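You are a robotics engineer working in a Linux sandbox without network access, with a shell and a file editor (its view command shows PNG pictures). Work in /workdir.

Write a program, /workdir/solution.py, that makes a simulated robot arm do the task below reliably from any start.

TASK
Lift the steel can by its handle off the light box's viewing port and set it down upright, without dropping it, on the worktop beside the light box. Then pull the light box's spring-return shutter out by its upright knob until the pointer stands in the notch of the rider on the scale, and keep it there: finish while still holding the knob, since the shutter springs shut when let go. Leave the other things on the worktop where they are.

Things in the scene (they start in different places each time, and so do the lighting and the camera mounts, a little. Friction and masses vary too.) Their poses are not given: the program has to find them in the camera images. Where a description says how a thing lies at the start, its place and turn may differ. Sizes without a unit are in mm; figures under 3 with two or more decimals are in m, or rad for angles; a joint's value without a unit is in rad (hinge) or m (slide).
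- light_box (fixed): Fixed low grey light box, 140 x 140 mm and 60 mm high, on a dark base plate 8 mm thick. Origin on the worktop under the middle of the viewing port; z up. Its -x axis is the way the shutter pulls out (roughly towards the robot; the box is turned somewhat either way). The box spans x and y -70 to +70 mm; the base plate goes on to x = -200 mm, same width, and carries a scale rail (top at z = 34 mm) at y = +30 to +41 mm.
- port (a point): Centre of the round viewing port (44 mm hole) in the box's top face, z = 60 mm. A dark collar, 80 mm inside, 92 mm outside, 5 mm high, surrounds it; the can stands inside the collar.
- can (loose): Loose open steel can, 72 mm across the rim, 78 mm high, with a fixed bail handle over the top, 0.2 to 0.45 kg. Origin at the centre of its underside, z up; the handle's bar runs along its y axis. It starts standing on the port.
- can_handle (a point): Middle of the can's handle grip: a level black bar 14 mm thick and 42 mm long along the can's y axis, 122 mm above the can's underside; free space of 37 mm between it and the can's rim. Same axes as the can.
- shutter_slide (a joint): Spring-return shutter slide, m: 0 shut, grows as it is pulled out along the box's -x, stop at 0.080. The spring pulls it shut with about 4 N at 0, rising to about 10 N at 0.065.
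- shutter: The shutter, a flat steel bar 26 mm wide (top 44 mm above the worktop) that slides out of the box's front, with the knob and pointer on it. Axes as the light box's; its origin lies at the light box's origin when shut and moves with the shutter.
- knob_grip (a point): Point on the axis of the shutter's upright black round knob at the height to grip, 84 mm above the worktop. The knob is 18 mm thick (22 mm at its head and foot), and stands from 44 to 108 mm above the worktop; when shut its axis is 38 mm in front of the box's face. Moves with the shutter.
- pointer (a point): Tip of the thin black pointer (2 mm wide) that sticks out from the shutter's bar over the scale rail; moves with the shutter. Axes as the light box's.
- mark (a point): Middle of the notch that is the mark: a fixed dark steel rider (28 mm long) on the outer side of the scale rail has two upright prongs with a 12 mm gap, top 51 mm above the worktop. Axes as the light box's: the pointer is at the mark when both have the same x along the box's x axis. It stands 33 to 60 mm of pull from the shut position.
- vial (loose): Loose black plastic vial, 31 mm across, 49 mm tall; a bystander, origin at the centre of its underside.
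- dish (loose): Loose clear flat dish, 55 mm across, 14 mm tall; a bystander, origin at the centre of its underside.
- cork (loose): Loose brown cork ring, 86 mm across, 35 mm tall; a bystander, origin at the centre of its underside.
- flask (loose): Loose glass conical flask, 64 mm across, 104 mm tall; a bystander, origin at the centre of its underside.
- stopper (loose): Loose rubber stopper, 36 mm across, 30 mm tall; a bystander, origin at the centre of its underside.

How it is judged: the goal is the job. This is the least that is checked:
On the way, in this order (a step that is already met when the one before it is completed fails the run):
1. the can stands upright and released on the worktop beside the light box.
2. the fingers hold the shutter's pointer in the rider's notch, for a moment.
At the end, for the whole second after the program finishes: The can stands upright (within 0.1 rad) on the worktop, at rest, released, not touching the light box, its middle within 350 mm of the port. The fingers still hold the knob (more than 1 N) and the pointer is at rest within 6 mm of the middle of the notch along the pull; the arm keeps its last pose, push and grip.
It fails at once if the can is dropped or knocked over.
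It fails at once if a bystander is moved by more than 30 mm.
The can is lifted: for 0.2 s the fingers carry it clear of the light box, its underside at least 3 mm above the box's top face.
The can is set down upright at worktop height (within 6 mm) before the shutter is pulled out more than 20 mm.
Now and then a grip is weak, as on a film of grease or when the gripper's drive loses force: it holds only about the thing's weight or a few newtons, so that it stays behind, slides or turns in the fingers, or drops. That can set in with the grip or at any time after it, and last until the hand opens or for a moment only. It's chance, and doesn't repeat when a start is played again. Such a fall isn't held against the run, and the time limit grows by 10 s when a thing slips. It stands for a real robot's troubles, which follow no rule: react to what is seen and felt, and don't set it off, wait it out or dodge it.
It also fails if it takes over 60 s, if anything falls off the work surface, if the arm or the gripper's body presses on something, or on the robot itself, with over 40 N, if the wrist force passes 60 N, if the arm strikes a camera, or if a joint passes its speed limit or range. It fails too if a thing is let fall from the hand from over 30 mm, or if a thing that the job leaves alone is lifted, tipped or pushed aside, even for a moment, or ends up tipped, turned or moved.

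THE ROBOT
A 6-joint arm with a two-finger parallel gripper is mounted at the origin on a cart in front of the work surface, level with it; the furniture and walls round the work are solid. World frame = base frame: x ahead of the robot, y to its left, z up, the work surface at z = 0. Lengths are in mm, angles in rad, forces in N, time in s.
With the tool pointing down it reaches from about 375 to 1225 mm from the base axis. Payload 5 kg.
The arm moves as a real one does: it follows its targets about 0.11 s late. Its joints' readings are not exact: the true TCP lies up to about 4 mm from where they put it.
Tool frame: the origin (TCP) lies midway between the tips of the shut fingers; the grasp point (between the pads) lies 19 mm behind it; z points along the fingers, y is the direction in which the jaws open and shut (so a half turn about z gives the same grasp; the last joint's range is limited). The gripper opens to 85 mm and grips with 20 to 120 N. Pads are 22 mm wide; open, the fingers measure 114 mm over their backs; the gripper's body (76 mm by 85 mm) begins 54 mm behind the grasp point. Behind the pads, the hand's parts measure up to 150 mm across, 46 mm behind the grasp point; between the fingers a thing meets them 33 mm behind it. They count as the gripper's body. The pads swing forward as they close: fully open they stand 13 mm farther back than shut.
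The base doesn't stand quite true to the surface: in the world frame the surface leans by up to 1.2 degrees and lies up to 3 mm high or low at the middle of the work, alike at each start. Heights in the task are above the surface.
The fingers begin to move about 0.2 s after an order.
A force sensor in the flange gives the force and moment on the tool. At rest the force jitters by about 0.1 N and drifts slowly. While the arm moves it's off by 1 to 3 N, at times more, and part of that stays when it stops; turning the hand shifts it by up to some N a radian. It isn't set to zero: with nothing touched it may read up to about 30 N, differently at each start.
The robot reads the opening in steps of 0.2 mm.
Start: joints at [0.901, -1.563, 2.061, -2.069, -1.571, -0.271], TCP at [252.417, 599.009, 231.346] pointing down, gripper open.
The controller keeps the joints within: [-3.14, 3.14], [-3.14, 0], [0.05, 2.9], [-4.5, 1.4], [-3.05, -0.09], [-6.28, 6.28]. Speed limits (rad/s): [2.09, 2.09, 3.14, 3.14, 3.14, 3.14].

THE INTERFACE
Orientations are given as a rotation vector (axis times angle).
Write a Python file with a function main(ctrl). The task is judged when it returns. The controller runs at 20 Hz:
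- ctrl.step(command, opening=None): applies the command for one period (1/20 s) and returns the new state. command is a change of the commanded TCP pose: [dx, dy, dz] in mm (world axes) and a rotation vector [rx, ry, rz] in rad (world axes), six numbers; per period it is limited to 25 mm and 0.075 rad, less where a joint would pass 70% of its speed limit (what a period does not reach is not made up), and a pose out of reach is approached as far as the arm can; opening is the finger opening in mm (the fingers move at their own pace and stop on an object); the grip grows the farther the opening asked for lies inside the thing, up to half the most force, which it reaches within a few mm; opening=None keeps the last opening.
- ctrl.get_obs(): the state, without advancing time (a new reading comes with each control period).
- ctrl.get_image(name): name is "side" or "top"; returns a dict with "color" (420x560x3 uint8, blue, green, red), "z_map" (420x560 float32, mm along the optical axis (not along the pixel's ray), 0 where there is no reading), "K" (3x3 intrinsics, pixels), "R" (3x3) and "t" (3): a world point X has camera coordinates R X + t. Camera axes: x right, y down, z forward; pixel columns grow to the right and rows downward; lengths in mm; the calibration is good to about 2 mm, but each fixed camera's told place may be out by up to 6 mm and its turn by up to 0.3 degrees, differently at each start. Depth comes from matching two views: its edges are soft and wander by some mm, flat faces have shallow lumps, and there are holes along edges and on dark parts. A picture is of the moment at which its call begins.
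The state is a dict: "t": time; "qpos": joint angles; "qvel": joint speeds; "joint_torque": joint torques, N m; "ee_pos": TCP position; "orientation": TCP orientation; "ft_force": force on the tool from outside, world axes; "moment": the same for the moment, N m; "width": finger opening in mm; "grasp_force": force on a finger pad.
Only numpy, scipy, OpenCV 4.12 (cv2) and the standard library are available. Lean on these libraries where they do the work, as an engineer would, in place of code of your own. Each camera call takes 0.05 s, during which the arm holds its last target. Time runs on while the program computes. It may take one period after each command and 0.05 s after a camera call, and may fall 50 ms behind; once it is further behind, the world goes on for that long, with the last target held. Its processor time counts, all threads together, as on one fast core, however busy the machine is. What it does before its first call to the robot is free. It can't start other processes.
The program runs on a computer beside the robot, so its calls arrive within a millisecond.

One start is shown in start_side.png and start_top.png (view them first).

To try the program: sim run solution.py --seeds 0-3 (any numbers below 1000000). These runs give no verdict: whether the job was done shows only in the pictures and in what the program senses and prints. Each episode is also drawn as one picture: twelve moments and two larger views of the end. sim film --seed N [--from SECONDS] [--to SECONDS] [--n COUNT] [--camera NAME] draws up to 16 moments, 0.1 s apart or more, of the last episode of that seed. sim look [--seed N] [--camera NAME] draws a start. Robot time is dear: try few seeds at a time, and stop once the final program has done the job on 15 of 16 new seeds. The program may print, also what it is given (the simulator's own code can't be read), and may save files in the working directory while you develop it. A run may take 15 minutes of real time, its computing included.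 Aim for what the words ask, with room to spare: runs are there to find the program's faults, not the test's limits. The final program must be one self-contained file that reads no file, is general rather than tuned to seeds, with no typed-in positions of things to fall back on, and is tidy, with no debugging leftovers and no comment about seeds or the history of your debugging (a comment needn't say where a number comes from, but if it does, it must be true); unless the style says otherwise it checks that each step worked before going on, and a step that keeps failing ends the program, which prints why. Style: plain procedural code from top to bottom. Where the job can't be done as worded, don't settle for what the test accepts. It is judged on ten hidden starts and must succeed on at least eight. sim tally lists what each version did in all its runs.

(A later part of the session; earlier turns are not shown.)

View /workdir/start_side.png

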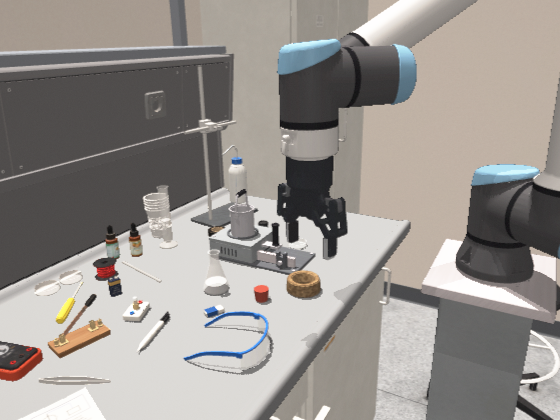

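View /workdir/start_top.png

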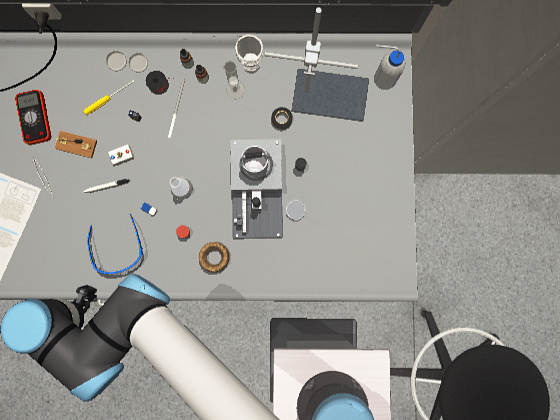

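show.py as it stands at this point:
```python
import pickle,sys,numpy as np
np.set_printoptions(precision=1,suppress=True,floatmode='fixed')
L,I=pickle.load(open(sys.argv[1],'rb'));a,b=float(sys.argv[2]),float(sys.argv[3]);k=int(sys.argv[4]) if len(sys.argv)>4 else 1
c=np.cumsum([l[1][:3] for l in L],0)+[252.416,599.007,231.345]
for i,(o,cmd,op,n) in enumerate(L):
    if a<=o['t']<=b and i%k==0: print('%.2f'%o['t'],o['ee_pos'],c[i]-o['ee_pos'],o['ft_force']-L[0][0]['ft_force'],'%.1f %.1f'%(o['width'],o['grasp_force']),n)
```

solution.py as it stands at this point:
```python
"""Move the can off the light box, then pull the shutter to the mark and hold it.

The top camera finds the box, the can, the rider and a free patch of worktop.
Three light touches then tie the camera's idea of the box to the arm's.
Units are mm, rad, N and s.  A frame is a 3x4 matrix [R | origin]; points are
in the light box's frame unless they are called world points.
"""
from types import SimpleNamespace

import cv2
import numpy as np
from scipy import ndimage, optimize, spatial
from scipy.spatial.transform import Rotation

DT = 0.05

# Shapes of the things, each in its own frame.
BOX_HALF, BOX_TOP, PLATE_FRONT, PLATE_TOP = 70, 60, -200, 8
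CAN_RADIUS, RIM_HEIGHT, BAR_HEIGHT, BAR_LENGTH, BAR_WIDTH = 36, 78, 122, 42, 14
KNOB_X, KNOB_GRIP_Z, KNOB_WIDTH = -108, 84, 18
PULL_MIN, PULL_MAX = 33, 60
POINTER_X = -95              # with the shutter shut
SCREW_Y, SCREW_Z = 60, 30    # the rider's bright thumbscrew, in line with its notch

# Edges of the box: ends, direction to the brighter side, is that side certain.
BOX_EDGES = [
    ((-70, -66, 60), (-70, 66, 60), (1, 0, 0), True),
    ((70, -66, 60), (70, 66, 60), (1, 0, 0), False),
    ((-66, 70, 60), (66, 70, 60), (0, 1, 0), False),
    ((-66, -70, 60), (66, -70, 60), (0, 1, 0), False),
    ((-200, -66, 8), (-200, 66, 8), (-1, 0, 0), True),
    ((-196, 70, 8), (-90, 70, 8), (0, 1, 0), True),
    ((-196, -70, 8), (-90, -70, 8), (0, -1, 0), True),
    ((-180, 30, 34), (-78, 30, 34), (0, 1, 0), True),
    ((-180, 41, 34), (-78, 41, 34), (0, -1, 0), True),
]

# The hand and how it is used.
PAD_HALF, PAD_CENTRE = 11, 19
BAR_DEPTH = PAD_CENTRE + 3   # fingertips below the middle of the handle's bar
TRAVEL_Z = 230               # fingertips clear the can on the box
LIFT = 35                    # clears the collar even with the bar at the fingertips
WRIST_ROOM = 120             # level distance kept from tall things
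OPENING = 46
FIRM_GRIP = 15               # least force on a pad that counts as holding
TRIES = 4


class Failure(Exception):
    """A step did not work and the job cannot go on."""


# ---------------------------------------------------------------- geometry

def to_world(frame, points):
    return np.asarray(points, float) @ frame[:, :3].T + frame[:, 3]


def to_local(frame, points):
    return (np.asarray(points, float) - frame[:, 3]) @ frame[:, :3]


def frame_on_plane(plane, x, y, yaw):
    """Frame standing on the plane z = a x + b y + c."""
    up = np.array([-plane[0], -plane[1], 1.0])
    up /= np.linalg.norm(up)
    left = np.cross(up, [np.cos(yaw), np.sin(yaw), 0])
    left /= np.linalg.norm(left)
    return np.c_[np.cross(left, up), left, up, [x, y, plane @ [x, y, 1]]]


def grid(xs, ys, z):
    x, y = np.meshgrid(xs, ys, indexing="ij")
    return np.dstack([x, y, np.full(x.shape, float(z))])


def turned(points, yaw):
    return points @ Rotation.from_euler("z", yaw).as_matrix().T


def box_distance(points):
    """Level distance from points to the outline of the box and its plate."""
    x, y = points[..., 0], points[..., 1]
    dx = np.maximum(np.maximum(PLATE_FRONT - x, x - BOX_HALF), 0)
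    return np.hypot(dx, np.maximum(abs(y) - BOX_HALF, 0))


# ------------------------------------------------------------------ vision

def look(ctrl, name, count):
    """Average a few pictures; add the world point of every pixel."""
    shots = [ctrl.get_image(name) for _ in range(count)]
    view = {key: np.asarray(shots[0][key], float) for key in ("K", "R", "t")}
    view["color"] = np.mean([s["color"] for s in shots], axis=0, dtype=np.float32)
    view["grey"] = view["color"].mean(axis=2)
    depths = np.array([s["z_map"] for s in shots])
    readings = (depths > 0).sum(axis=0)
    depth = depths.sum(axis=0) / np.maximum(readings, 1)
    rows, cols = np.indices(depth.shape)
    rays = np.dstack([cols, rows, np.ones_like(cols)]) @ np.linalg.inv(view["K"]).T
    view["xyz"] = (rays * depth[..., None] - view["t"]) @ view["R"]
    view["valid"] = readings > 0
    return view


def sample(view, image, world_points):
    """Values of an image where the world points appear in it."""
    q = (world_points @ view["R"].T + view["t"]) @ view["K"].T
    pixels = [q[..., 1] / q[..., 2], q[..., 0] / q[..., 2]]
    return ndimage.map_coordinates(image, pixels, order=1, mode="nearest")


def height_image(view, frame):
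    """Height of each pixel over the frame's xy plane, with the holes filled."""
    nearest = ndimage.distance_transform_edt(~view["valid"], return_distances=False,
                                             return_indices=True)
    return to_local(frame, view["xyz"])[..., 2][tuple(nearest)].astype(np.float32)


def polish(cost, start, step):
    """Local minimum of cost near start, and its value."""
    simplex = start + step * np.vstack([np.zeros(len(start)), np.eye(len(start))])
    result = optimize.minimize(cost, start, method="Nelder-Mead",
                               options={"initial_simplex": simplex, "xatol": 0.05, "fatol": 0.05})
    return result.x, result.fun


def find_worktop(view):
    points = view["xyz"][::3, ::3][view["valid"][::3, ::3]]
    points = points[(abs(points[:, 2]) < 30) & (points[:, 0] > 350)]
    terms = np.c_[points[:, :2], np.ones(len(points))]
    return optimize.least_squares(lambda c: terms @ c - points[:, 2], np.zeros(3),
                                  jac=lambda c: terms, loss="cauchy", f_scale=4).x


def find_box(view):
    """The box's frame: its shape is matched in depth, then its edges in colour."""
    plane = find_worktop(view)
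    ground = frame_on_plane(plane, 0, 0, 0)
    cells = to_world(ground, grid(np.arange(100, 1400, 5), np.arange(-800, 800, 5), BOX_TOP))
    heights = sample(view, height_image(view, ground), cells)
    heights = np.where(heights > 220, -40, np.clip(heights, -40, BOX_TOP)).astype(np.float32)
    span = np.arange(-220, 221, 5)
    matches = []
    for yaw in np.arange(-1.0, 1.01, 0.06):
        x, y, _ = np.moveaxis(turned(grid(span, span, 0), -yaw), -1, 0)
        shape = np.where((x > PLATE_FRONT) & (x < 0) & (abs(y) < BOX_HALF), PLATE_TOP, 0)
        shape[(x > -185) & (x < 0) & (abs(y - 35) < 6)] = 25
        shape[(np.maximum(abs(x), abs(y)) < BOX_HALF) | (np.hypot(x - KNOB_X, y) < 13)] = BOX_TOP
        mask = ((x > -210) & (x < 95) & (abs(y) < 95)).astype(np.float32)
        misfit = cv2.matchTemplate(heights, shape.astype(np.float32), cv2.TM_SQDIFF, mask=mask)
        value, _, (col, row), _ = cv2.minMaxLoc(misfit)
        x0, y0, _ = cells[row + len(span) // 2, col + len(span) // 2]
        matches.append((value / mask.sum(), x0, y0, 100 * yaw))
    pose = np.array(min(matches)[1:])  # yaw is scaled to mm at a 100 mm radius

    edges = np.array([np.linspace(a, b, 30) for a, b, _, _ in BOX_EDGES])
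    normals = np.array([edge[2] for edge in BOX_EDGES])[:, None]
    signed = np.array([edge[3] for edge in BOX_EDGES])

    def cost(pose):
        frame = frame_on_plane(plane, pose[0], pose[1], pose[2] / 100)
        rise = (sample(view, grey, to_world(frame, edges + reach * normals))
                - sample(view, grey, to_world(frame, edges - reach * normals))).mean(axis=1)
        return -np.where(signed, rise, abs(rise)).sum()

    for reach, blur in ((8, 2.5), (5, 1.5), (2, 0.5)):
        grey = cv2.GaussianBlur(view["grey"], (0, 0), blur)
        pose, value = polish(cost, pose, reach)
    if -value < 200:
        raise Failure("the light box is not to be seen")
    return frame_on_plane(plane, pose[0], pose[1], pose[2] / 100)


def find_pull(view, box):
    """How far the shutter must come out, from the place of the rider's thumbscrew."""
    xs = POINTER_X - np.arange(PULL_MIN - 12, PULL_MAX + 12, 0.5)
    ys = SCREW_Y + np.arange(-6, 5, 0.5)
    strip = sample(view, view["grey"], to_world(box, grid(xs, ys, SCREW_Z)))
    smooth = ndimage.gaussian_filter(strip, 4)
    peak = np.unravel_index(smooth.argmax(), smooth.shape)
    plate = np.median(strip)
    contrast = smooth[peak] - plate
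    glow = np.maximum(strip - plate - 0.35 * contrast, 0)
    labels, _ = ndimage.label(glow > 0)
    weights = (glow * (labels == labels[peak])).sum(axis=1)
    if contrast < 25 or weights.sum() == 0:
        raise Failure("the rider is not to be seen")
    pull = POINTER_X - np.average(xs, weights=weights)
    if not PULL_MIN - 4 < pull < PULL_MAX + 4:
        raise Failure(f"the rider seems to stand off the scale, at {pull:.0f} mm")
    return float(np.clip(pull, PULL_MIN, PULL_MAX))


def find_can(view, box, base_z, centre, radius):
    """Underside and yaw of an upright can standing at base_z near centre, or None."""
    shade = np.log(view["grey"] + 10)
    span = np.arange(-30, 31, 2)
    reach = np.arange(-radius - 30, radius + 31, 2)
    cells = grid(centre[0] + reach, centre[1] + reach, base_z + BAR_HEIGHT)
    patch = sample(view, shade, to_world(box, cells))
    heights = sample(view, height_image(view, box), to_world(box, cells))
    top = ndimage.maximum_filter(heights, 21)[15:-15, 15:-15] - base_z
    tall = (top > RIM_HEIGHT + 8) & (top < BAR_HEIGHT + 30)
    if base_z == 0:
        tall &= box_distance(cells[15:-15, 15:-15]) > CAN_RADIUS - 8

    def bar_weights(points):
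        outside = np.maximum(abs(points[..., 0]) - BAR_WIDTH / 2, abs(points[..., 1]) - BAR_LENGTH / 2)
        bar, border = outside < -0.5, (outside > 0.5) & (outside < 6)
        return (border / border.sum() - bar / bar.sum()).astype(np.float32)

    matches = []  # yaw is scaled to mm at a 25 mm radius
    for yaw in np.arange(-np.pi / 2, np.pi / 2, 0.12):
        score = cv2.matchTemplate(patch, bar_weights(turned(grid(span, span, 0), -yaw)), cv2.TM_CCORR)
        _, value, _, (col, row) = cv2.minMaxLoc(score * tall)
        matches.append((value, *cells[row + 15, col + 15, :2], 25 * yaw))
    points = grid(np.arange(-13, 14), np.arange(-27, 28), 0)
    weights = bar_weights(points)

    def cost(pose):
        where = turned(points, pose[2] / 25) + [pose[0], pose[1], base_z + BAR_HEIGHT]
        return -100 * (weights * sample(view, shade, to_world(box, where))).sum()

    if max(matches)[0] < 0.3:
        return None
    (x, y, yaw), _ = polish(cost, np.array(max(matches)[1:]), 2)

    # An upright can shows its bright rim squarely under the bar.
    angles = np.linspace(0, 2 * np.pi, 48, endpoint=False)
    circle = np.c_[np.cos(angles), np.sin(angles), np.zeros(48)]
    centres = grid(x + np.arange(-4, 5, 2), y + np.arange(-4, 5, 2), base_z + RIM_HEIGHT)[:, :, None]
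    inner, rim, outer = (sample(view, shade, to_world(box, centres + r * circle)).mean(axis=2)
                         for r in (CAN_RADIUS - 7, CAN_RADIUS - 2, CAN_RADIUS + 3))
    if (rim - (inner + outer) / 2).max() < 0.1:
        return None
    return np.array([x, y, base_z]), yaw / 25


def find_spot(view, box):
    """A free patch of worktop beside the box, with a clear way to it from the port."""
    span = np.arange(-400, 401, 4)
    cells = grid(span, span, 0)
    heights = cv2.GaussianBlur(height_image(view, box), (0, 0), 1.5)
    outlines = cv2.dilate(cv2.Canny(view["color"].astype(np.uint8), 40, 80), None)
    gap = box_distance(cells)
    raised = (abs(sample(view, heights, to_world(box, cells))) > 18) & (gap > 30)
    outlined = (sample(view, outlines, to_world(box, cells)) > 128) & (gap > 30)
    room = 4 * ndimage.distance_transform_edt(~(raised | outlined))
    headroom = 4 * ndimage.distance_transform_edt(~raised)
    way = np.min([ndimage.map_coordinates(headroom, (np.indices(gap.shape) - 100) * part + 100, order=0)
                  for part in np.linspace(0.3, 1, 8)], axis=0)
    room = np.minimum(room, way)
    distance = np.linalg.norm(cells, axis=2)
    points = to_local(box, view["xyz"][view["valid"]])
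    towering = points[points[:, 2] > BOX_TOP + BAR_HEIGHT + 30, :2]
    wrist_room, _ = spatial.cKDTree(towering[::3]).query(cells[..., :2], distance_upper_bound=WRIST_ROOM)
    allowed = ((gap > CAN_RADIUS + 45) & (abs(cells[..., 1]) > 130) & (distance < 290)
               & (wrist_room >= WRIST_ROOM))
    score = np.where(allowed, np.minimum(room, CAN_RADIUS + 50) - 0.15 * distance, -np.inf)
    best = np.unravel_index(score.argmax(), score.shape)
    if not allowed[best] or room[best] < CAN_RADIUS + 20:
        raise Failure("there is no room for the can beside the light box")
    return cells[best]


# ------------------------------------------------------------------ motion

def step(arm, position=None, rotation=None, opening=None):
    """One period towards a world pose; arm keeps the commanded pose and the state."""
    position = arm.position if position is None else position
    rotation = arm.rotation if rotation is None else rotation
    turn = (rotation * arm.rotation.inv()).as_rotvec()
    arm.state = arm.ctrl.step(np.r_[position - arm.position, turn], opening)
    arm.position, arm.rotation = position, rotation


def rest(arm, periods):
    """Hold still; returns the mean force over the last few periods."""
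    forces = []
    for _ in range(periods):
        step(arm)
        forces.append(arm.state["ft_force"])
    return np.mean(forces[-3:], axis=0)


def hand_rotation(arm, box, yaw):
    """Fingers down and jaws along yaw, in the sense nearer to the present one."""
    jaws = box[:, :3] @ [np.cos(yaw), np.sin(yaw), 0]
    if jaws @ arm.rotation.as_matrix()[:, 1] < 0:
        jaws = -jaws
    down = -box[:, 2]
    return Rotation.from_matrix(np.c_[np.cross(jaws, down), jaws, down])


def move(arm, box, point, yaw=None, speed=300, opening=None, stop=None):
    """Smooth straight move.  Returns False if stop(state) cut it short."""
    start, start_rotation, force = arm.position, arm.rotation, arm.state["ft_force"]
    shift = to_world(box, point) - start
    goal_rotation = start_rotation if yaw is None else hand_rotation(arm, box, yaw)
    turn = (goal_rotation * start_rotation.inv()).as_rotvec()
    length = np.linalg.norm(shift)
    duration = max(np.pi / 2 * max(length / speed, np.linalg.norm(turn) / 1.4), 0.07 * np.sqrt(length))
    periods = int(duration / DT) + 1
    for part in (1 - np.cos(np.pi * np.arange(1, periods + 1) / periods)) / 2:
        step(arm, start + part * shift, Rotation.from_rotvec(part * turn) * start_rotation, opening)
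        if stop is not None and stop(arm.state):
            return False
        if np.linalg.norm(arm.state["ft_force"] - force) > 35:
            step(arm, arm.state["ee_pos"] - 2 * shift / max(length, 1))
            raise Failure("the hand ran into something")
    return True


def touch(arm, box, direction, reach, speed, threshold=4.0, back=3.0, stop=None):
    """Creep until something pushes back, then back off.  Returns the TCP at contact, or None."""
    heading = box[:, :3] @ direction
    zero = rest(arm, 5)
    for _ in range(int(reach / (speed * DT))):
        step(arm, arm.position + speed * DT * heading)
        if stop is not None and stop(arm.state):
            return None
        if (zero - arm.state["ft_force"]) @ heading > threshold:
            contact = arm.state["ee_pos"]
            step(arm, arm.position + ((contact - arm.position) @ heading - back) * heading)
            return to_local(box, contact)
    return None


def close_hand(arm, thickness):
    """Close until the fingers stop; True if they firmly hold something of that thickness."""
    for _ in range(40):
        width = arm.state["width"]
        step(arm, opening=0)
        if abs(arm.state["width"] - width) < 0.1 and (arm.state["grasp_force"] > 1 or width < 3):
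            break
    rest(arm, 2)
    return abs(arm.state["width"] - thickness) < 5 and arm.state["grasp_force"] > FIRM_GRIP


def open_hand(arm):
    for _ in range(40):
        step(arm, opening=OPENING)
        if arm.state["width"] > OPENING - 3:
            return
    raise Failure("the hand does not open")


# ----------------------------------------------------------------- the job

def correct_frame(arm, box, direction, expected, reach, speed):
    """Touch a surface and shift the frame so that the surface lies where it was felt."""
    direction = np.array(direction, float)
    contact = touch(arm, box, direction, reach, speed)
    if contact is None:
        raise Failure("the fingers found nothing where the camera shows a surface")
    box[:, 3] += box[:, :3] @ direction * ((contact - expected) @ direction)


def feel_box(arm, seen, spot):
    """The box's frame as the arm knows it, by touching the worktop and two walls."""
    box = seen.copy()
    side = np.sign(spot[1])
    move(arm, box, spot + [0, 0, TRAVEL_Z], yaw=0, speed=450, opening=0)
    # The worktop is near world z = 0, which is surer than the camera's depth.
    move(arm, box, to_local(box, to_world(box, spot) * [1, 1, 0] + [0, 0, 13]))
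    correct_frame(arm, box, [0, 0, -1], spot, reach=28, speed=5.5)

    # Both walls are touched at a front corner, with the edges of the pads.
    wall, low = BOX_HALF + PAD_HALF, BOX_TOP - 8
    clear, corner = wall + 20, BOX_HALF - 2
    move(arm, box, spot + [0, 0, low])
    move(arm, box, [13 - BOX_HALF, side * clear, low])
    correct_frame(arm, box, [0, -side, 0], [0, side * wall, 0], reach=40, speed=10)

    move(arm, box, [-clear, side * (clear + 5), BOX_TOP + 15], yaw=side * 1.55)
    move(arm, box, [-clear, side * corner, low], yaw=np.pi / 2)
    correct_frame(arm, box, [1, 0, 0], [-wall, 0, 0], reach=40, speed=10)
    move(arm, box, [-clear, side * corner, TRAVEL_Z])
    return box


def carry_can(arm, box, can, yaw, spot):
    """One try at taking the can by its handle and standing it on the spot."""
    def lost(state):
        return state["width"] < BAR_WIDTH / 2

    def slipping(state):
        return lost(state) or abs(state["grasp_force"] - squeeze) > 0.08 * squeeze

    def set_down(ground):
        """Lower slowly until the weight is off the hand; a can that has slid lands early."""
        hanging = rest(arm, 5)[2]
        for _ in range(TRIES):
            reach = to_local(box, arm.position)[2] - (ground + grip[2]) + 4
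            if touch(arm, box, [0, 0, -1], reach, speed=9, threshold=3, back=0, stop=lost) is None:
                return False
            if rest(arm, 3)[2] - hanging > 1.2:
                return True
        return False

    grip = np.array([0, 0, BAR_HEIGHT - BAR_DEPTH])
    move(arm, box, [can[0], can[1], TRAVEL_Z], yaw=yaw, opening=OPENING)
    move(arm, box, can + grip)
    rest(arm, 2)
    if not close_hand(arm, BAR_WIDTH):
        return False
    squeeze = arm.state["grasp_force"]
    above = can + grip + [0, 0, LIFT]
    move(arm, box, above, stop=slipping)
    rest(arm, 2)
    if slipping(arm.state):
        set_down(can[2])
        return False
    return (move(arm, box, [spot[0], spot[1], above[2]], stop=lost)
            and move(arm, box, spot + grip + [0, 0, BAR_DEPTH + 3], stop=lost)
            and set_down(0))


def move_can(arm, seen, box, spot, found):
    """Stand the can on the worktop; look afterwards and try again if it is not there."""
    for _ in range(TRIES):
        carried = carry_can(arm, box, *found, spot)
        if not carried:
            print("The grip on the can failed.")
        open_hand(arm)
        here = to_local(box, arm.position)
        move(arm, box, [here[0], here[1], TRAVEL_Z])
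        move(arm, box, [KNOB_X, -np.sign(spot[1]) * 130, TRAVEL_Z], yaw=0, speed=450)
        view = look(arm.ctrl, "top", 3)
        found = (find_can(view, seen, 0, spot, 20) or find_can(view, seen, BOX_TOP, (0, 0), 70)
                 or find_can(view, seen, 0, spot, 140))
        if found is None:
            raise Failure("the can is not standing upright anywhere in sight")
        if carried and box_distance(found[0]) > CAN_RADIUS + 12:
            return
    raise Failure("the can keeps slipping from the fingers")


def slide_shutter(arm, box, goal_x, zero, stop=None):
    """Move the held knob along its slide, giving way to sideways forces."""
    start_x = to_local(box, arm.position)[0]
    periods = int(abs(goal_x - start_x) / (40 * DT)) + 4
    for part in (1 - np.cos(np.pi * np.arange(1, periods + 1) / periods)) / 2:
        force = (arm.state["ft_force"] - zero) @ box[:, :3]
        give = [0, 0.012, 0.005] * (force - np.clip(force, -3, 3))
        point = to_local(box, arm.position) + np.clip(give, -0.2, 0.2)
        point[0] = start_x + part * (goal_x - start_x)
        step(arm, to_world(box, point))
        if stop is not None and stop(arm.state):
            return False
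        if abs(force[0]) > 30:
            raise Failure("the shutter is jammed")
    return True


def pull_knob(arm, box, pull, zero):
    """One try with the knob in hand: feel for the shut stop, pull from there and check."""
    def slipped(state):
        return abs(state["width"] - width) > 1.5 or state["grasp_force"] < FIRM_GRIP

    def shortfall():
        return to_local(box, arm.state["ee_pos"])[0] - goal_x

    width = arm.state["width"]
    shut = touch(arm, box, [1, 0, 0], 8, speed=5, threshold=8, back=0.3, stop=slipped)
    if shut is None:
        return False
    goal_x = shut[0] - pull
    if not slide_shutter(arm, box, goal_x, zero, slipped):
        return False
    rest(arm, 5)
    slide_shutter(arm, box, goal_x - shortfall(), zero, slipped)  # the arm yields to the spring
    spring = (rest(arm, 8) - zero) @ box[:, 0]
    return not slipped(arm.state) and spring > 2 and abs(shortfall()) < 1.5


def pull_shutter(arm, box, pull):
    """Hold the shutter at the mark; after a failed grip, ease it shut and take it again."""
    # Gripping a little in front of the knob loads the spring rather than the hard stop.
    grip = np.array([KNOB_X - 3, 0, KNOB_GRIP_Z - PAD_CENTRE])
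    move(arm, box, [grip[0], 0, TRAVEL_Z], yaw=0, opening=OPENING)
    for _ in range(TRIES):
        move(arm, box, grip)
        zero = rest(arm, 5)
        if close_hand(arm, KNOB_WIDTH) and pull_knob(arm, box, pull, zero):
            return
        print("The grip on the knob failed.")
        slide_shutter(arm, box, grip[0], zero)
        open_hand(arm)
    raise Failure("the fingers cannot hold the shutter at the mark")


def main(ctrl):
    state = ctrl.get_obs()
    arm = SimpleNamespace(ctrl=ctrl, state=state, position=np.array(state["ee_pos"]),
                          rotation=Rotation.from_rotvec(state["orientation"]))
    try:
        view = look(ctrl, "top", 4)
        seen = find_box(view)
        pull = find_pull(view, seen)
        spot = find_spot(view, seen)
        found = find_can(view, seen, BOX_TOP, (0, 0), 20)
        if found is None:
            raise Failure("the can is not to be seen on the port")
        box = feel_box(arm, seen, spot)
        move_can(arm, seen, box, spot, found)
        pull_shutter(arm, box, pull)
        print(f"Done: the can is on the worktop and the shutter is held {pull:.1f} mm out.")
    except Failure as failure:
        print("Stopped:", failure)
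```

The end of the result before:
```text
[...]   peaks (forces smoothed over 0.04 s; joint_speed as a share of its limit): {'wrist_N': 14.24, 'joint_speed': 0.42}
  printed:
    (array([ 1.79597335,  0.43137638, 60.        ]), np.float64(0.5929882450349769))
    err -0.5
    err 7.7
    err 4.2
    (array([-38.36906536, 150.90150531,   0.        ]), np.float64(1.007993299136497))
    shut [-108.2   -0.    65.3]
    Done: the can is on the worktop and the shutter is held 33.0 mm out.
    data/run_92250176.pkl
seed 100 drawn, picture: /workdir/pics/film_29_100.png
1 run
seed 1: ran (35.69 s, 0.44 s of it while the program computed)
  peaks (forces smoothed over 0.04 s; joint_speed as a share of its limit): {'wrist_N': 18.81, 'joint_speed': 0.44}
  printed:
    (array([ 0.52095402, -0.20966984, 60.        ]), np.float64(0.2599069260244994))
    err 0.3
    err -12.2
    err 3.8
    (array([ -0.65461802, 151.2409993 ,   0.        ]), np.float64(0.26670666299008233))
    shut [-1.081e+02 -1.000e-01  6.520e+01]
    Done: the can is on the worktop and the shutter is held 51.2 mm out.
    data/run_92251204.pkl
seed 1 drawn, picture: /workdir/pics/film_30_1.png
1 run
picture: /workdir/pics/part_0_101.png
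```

```bash
cd /workdir; cat > v4.py <<'E'
import pickle,sys
from solution import *
class C:
    def __init__(s,d): s.d=d;s.i=0
    def get_image(s,n): s.i+=1;return s.d[s.i%len(s.d)]
def rect(v,F,g): return np.dstack([sample(v,v['color'][...,k],to_world(F,g)) for k in range(3)])[::-1,::-1].astype(np.uint8).copy()
L,I=pickle.load(open(sys.argv[1],'rb'))
v=look(C([i[2] for i in I[:4]]),'top',4);F=find_box(v);s=find_spot(v,F);v2=look(C([i[2] for i in I[4:7]]),'top',3);R=[]
for w,c in((v,find_can(v,F,60,(0,0),20)),(v2,find_can(v2,F,0,s,20))):
    g=turned(grid(np.arange(-50,50,.2),np.arange(-60,60,.2),0),c[1])+c[0]+[0,0,122]
    im=rect(w,F,g);cv2.rectangle(im,(300-105,250-35),(300+105,250+35),(0,0,255));R.append(im)
cv2.imwrite('a.png',np.hstack(R))
E
python3 v4.py data/run_92250176.pkl; python3 show.py data/run_92250176.pkl 17 25.5 3
```

View /workdir/a.png

View /workdir/pics/part_0_101.png

```text
17.01 [673.5 -16.4 226.3] [-0.0 -0.0 -8.1] [1.8 1.3 2.1] 46.0 0.0 move<carry_can:404
17.16 [673.7 -16.5 210.7] [ -0.3   0.2 -17.3] [1.4 0.8 1.8] 46.0 0.0 move<carry_can:404
17.31 [673.6 -16.3 185.2] [ -0.1   0.1 -16.5] [ 1.4  1.0 -0.1] 46.0 0.0 move<carry_can:404
17.46 [673.4 -16.1 164.6] [ 0.2  0.0 -6.2] [ 1.5  0.3 -0.9] 46.0 0.0 move<carry_can:404
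17.61 [673.3 -16.0 158.6] [ 0.2 -0.0 -0.2] [1.2 1.0 0.0] 46.0 0.0 close_hand<carry_can:406
17.76 [673.5 -16.1 158.4] [ 0.0 -0.0  0.0] [1.4 0.8 0.6] 46.0 0.0 close_hand<carry_can:406
17.91 [673.5 -16.1 158.4] [ 0.0 -0.0  0.0] [1.5 0.7 0.5] 25.3 0.0 close_hand<carry_can:406
18.06 [673.7 -16.1 158.6] [-0.1  0.0 -0.1] [1.7 0.8 2.0] 12.2 57.7 close_hand<carry_can:406
18.21 [673.7 -16.1 158.6] [-0.1  0.0  0.9] [1.7 0.8 0.6] 12.2 57.7 move<carry_can:410
18.36 [673.1 -16.0 162.9] [ 0.4 -0.1 10.0] [ 1.5  0.5 -2.6] 12.2 57.7 move<carry_can:410
18.51 [673.3 -16.2 178.2] [ 0.2 -0.1 11.1] [ 1.4  0.7 -3.0] 12.2 57.7 move<carry_can:410
18.66 [673.6 -16.3 191.0] [-0.1 -0.0  2.4] [ 0.8  1.0 -0.9] 12.2 57.7 rest<carry_can:411
18.81 [673.4 -15.7 193.2] [0.1 4.1 0.2] [ 1.5 -0.2 -2.2] 12.2 57.7 move<carry_can:415
18.96 [673.5  -4.8 193.3] [ 0.2 16.5  0.3] [ 1.2 -1.0 -1.7] 12.2 57.7 move<carry_can:415
19.11 [673.7  23.1 193.4] [ 0.1 25.5  0.4] [ 0.8 -0.1 -1.2] 12.2 57.7 move<carry_can:415
19.26 [674.0  61.5 193.7] [ 0.1 27.7  0.4] [ 1.0  0.7 -2.1] 12.2 57.7 move<carry_can:415
19.41 [674.2 100.1 194.0] [ 0.1 22.5  0.3] [ 1.6  0.9 -1.3] 12.2 57.7 move<carry_can:415
19.56 [674.2 128.6 194.1] [ 0.2 11.2  0.3] [ 1.6  2.0 -2.3] 12.2 57.7 move<carry_can:415
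19.71 [674.3 139.9 193.7] [ 0.1  1.1 -4.0] [ 1.1  1.7 -0.9] 12.2 57.7 move<carry_can:416
19.86 [674.6 141.0 183.5] [ -0.2   0.1 -15.0] [1.5 1.5 0.1] 12.2 57.7 move<carry_can:416
20.01 [674.5 141.2 159.7] [ -0.0   0.1 -17.8] [ 0.7  0.8 -0.2] 12.2 57.7 move<carry_can:416
20.16 [674.3 141.3 135.9] [  0.2   0.1 -10.3] [ 0.2  1.6 -2.7] 12.2 57.7 move<carry_can:416
20.31 [674.0 141.4 125.0] [ 0.5  0.0 -0.6] [ 1.0  1.4 -2.3] 12.2 57.7 rest<set_down:393
20.46 [674.3 141.4 124.2] [ 0.2 -0.0  0.2] [ 1.0  1.4 -1.8] 12.2 57.7 rest<set_down:393
20.61 [674.3 141.4 124.2] [ 0.2 -0.0  0.2] [ 1.0  1.5 -1.7] 12.2 57.7 rest<touch:318
20.76 [674.3 141.4 124.2] [ 0.2 -0.0 -0.2] [ 1.0  1.5 -1.5] 12.2 57.7 touch<set_down:396
20.91 [674.4 141.4 123.3] [ 0.2 -0.0 -0.7] [ 1.0  1.7 -2.0] 12.2 57.7 touch<set_down:396
21.06 [674.3 141.4 122.0] [ 0.2 -0.0 -0.7] [ 1.2  1.4 -1.8] 12.2 57.7 touch<set_down:396
21.21 [674.4 141.4 120.6] [ 0.2 -0.0 -0.7] [ 1.5  0.8 -1.9] 12.2 57.7 touch<set_down:396
21.36 [674.4 141.4 119.3] [ 0.2 -0.0 -0.7] [ 1.3  1.2 -1.9] 12.2 57.7 touch<set_down:396
21.51 [674.4 141.4 117.9] [ 0.2 -0.0 -0.7] [ 1.2  1.4 -1.9] 12.2 57.7 touch<set_down:396
21.66 [674.4 141.4 116.6] [ 0.2 -0.0 -0.7] [ 1.5  1.3 -1.6] 12.2 57.7 touch<set_down:396
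21.81 [674.4 141.4 115.2] [ 0.2 -0.0 -0.7] [ 1.5  1.2 -1.7] 12.2 57.7 touch<set_down:396
21.96 [674.4 141.4 113.9] [ 0.2 -0.0 -0.7] [ 1.8  1.1 -1.8] 12.2 57.7 touch<set_down:396
22.11 [674.4 141.5 112.5] [ 0.2 -0.0 -0.7] [ 1.6  1.2 -1.1] 12.2 57.7 touch<set_down:396
22.26 [674.4 141.5 111.2] [ 0.2 -0.0 -0.7] [ 1.3  0.6 -2.0] 12.2 57.7 touch<set_down:396
22.41 [674.4 141.5 109.8] [ 0.2 -0.0 -0.7] [ 1.5  1.0 -1.6] 12.2 57.7 touch<set_down:396
22.56 [674.4 141.5 108.5] [ 0.2 -0.0 -0.7] [ 1.6  0.5 -1.8] 12.2 57.7 touch<set_down:396
22.71 [674.4 141.5 107.1] [ 0.2 -0.0 -0.7] [ 1.4  0.8 -1.3] 12.2 57.7 touch<set_down:396
22.86 [674.4 141.5 105.8] [ 0.2 -0.0 -0.7] [ 1.6  1.2 -0.6] 12.2 57.7 touch<set_down:396
23.01 [674.4 141.5 104.4] [ 0.2 -0.0 -0.7] [ 1.4  1.3 -1.1] 12.2 57.7 touch<set_down:396
23.16 [674.4 141.5 103.1] [ 0.2 -0.0 -0.7] [ 1.2  1.3 -1.4] 12.2 57.7 touch<set_down:396
23.31 [674.4 141.5 101.7] [ 0.2 -0.0 -0.7] [ 1.7  1.4 -1.4] 12.2 57.7 touch<set_down:396
23.46 [674.4 141.5 100.4] [ 0.2 -0.0 -0.7] [ 1.0  0.9 -1.6] 12.2 57.7 touch<set_down:396
23.61 [674.7 141.5  99.9] [-0.2  0.0  0.0] [1.1 1.1 2.5] 12.2 58.1 rest<set_down:398
23.76 [674.6 141.5  99.9] [-0.0  0.0  0.0] [1.7 0.8 0.3] 12.2 57.9 open_hand<move_can:426
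23.91 [674.6 141.5  99.9] [-0.0 -0.0 -0.0] [1.6 0.9 0.2] 12.2 57.9 open_hand<move_can:426
24.06 [674.6 141.5  99.9] [ 0.0 -0.0  0.0] [1.5 0.9 0.5] 33.1 0.0 open_hand<move_can:426
24.21 [674.5 141.5 100.0] [ 0.0 -0.0  1.2] [1.4 0.7 0.2] 46.0 0.0 move<move_can:428
24.36 [674.2 141.4 105.8] [ 0.3 -0.0 13.1] [ 1.2  0.3 -1.1] 46.0 0.0 move<move_can:428
24.51 [674.3 141.3 128.7] [ 0.2 -0.1 23.3] [ 1.2  0.4 -1.6] 46.0 0.0 move<move_can:428
24.66 [674.6 141.1 163.8] [-0.1 -0.2 25.7] [ 1.3  1.7 -0.6] 46.0 0.0 move<move_can:428
24.81 [674.7 140.9 199.2] [-0.3 -0.1 19.3] [2.1 1.6 0.2] 46.0 0.0 move<move_can:428
24.96 [674.8 140.8 223.0] [-0.4 -0.1  6.4] [2.0 1.1 1.3] 46.0 0.0 move<move_can:428
25.11 [673.4 138.6 229.3] [-4.4 -7.5  0.1] [2.3 2.4 0.5] 46.0 0.0 move<move_can:429
25.26 [664.4 122.9 229.3] [-10.9 -19.2  -0.1] [2.8 2.2 0.4] 46.0 0.0 move<move_can:429
25.41 [646.7  90.9 229.1] [-16.1 -28.2  -0.3] [1.6 1.9 0.7] 46.0 0.0 move<move_can:429
```

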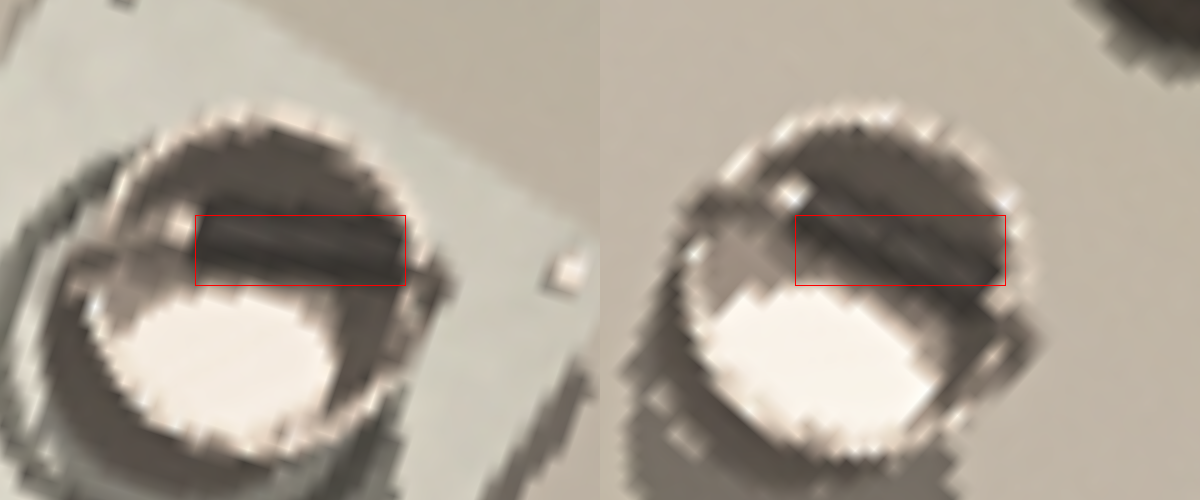

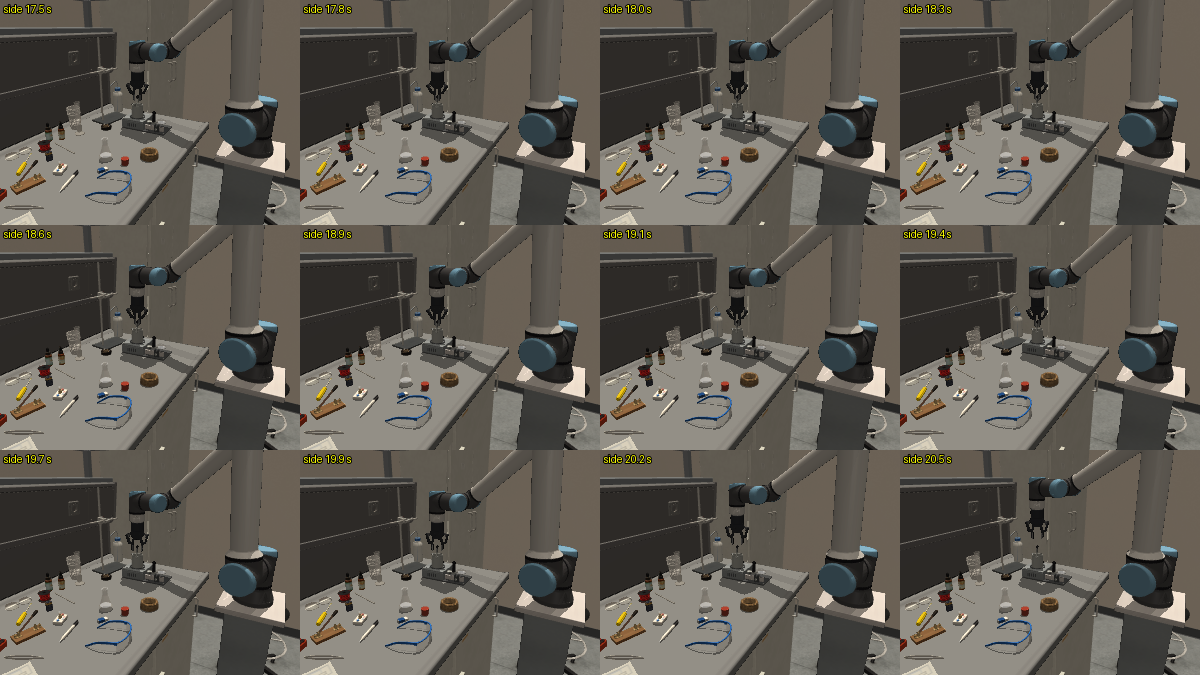

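```bash
cd /workdir; python3 - <<'E'
s=open('solution.py').read()
a=s.index("    matches = []  # yaw is scaled to mm at a 25");b=s.index("    # An upright can shows")
s=s[:a]+'''    def best_match(image, allowed):
        matches = []
        for yaw in np.arange(-np.pi / 2, np.pi / 2, 0.06):
            score = cv2.matchTemplate(image, bar_weights(turned(grid(span, span, 0), -yaw)), cv2.TM_CCORR)
            _, value, _, (col, row) = cv2.minMaxLoc(score * allowed)
            matches.append((value, *inside[row, col, :2], yaw))
        return max(matches)

    contrast, x, y, _ = best_match(patch, tall)
    if contrast < 0.25:
        return None
    # Match again on the darkest shades alone: the can's inner wall is nearly as dark as the bar.
    offsets = np.linalg.norm(cells[..., :2] - [x, y], axis=2)
    darkest = np.percentile(patch[offsets < 20], 5)
    _, x, y, yaw = best_match(np.minimum(patch, darkest + 0.3, dtype=np.float32), offsets[15:-15, 15:-15] < 12)

'''+s[b:]
s=s.replace("base_z]), yaw / 25","base_z]), yaw").replace("        tall &= box_distance(cells[15:-15, 15:-15])","        tall &= box_distance(inside)").replace("    patch = sample(view, shade","    inside = cells[15:-15, 15:-15]\n    patch = sample(view, shade")
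open('solution.py','w').write(s)
E
cat > v4.py <<'E'
import pickle,sys,glob,time
from solution import *
class C:
    def __init__(s,d): s.d=d;s.i=0
    def get_image(s,n): s.i+=1;return s.d[s.i%len(s.d)]
def rect(v,F,g): return np.dstack([sample(v,v['color'][...,k],to_world(F,g)) for k in range(3)])[::-1,::-1].astype(np.uint8).copy()
R=[]
for fn in sorted(glob.glob('data/run*'))[2:]:
  L,I=pickle.load(open(fn,'rb'))
  v=look(C([i[2] for i in I[:4]]),'top',4);F=find_box(v);s=find_spot(v,F);v2=look(C([i[2] for i in I[-7:-4]]),'top',3)
  t=time.time();cs=find_can(v,F,60,(0,0),20),find_can(v2,F,0,s,20);t=time.time()-t
  w=find_can(v2,F,0,s,140)
  print([(c[0],round(c[1],2)) for c in cs],w[0],'neg:',find_can(v,F,0,s,140),find_can(v2,F,60,(0,0),70),find_can(v,F,60,(0,0),70)[0],round(t,2))
  for w,c in zip((v,v2),cs):
    g=turned(grid(np.arange(-50,50,.4),np.arange(-60,60,.4),0),c[1])+c[0]+[0,0,122]
    im=rect(w,F,g);cv2.rectangle(im,(150-52,125-18),(150+52,125+18),(0,0,255));R.append((255*(im/255)**.7).astype(np.uint8))
while len(R)%6:R.append(R[0]*0)
cv2.imwrite('a.png',np.vstack([np.hstack(R[i:i+6]) for i in range(0,len(R),6)]))
E
python3 v4.py
```

View /workdir/a.png

```text
[(array([-2., -2., 60.]), np.float64(-0.07)), (array([ -4., 148.,   0.]), np.float64(0.17))] [ -4. 148.   0.] neg: None None [-2. -2. 60.] 0.92
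[(array([ 2.,  0., 60.]), np.float64(0.29)), (array([  0., 152.,   0.]), np.float64(0.35))] [  0. 152.   0.] neg: None None [ 2.  0. 60.] 0.91
[(array([ 0.,  0., 60.]), np.float64(0.29)), (array([  0., 152.,   0.]), np.float64(0.29))] [  0. 152.   0.] neg: None None [ 0.  0. 60.] 0.91
[(array([ 0., -2., 60.]), np.float64(0.11)), (array([  0., 152.,   0.]), np.float64(0.17))] [  0. 152.   0.] neg: None None [ 0. -2. 60.] 0.58
[(array([ 0., -4., 60.]), np.float64(0.17)), (array([ 56., 152.,   0.]), np.float64(0.17))] [ 56. 152.   0.] neg: None None [ 0. -4. 60.] 0.57
[(array([ 2.,  2., 60.]), np.float64(-0.43)), (array([  0., 152.,   0.]), np.float64(-0.43))] [  0. 152.   0.] neg: None None [ 2.  2. 60.] 0.59
[(array([ 2.,  0., 60.]), np.float64(-0.19)), (array([  0., 152.,   0.]), np.float64(-0.13))] [  0. 152.   0.] neg: None None [ 2.  0. 60.] 0.91
[(array([ 2., -2., 60.]), np.float64(-0.19)), (array([-52., 152.,   0.]), np.float64(-0.31))] [-52. 152.   0.] neg: None None [ 2. -2. 60.] 0.91
[(array([ 4., -2., 60.]), np.float64(-0.07)), (array([  0., 152.,   0.]), np.float64(-0.07))] [  0. 152.   0.] neg: None None [ 4. -2. 60.] 0.62
[(array([ 2.,  2., 60.]), np.float64(0.47)), (array([-38., 152.,   0.]), np.float64(0.53))] [-38. 152.   0.] neg: None None [ 2.  2. 60.] 0.56
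[(array([ 0.,  0., 60.]), np.float64(0.29)), (array([  0., 152.,   0.]), np.float64(0.29))] [  0. 152.   0.] neg: None None [ 0.  0. 60.] 0.69
```

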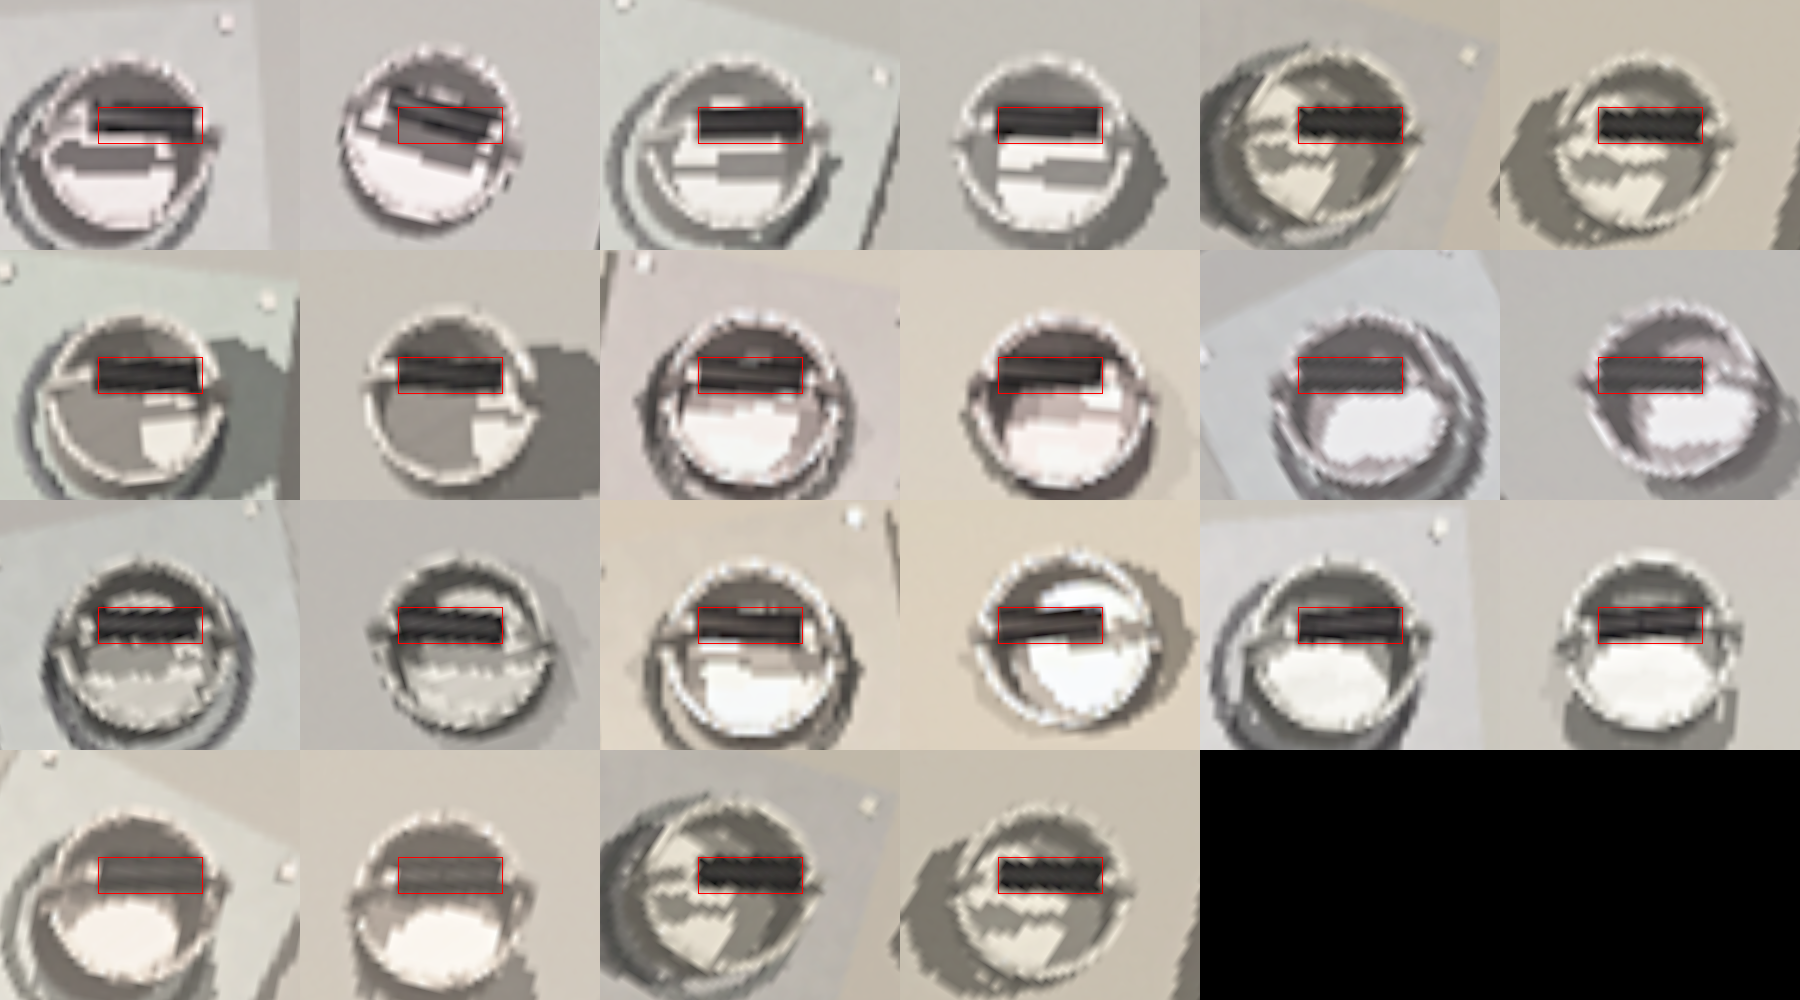

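```bash
cd /workdir; python3 - <<'E'
s=open('solution.py').read()
a=s.index("    def best_match");b=s.index("    # An upright can shows")
s=s[:a]+'''    def best_match(image, allowed):
        matches = []
        for yaw in np.arange(-np.pi / 2, np.pi / 2, 0.12):
            weights = bar_weights(turned(grid(span, span, 0), -yaw))
            score = cv2.matchTemplate(image, weights, cv2.TM_CCORR)
            _, value, _, (col, row) = cv2.minMaxLoc(score * allowed)
            matches.append((value, *inside[row, col, :2], yaw))
        return max(matches)

    contrast, x, y, _ = best_match(patch, tall)
    if contrast < 0.25:
        return None

    # Fit again on the dark shades alone: the can's inner wall can be nearly as dark as the bar.
    offsets = np.linalg.norm(cells[..., :2] - [x, y], axis=2)
    ceiling = float(np.percentile(patch[offsets < 20], 25)) + 0.3
    dark = np.minimum(shade, ceiling)
    _, x, y, yaw = best_match(np.minimum(patch, ceiling), offsets[15:-15, 15:-15] < 12)
    points = grid(np.arange(-13, 14), np.arange(-27, 28), 0)
    fine_weights = bar_weights(points)

    def cost(pose):
        where = turned(points, pose[2] / 25) + [pose[0], pose[1], base_z + BAR_HEIGHT]
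        return -100 * (fine_weights * sample(view, dark, to_world(box, where))).sum()

    (x, y, arc), _ = polish(cost, np.array([x, y, 25 * yaw]), 2)  # yaw as mm at a 25 mm radius

'''+s[b:]
s=s.replace("base_z]), yaw\n","base_z]), arc / 25\n")
open('solution.py','w').write(s)
E
sed -i 's/(c\[0\],round(c\[1\],2))/(c[0].round(1),round(float(c[1]),2))/' v4.py; python3 v4.py
```

View /workdir/a.png

```text
[(array([-0. , -0.2, 60. ]), -0.13), (array([ -0.9, 152.2,   0. ]), -0.14)] [ -0.90676949 152.17269715   0.        ] neg: None None [-1.00786043e-02 -2.36704271e-01  6.00000000e+01] 0.34
[(array([ 3.3,  0. , 60. ]), 0.3), (array([  0.6, 153. ,   0. ]), 0.35)] [  0.55304127 153.00646457   0.        ] neg: None None [3.29948906e+00 3.75112414e-03 6.00000000e+01] 0.33
[(array([ 0.5,  0.2, 60. ]), 0.25), (array([ -0.4, 151.3,   0. ]), 0.26)] [ -0.38303583 151.32123922   0.        ] neg: None None [ 0.4920931   0.16342224 60.        ] 0.35
[(array([-0.8, -1.9, 60. ]), 0.08), (array([  0.3, 151.5,   0. ]), 0.09)] [  0.34781246 151.52248056   0.        ] neg: None None [-0.75638088 -1.91233094 60.        ] 0.37
[(array([-0.1, -4.8, 60. ]), 0.15), (array([ 57.4, 151.3,   0. ]), 0.19)] [ 57.36479629 151.27945887   0.        ] neg: None None [-0.08830076 -4.81536972 60.        ] 0.43
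[(array([ 1.3,  0.8, 60. ]), -0.46), (array([ -0.2, 150.8,   0. ]), -0.45)] [ -0.15105999 150.84969211   0.        ] neg: None None [ 1.25550353  0.76139523 60.        ] 0.36
[(array([ 2.3,  1.4, 60. ]), -0.19), (array([ -0.6, 151.4,   0. ]), -0.2)] [ -0.61448262 151.38461175   0.        ] neg: None None [ 2.33203268  1.43191335 60.        ] 0.54
[(array([ 1.3, -2.7, 60. ]), -0.27), (array([-52. , 151.5,   0. ]), -0.28)] [-51.9734704  151.45706871   0.        ] neg: None None [ 1.25953569 -2.72290857 60.        ] 0.34
[(array([ 3.7, -2. , 60. ]), -0.02), (array([  0.5, 152.5,   0. ]), -0.02)] [  0.48732123 152.51788194   0.        ] neg: None None [ 3.69962676 -1.99855019 60.        ] 0.33
[(array([ 2.8,  1.3, 60. ]), 0.48), (array([-38.8, 151.3,   0. ]), 0.56)] [-38.75609581 151.28637875   0.        ] neg: None None [ 2.80158839  1.25911717 60.        ] 0.55
[(array([ 0.5,  0.2, 60. ]), 0.25), (array([ -0.4, 151.4,   0. ]), 0.26)] [ -0.38477717 151.35426813   0.        ] neg: None None [ 0.4920931   0.16342224 60.        ] 0.37
```

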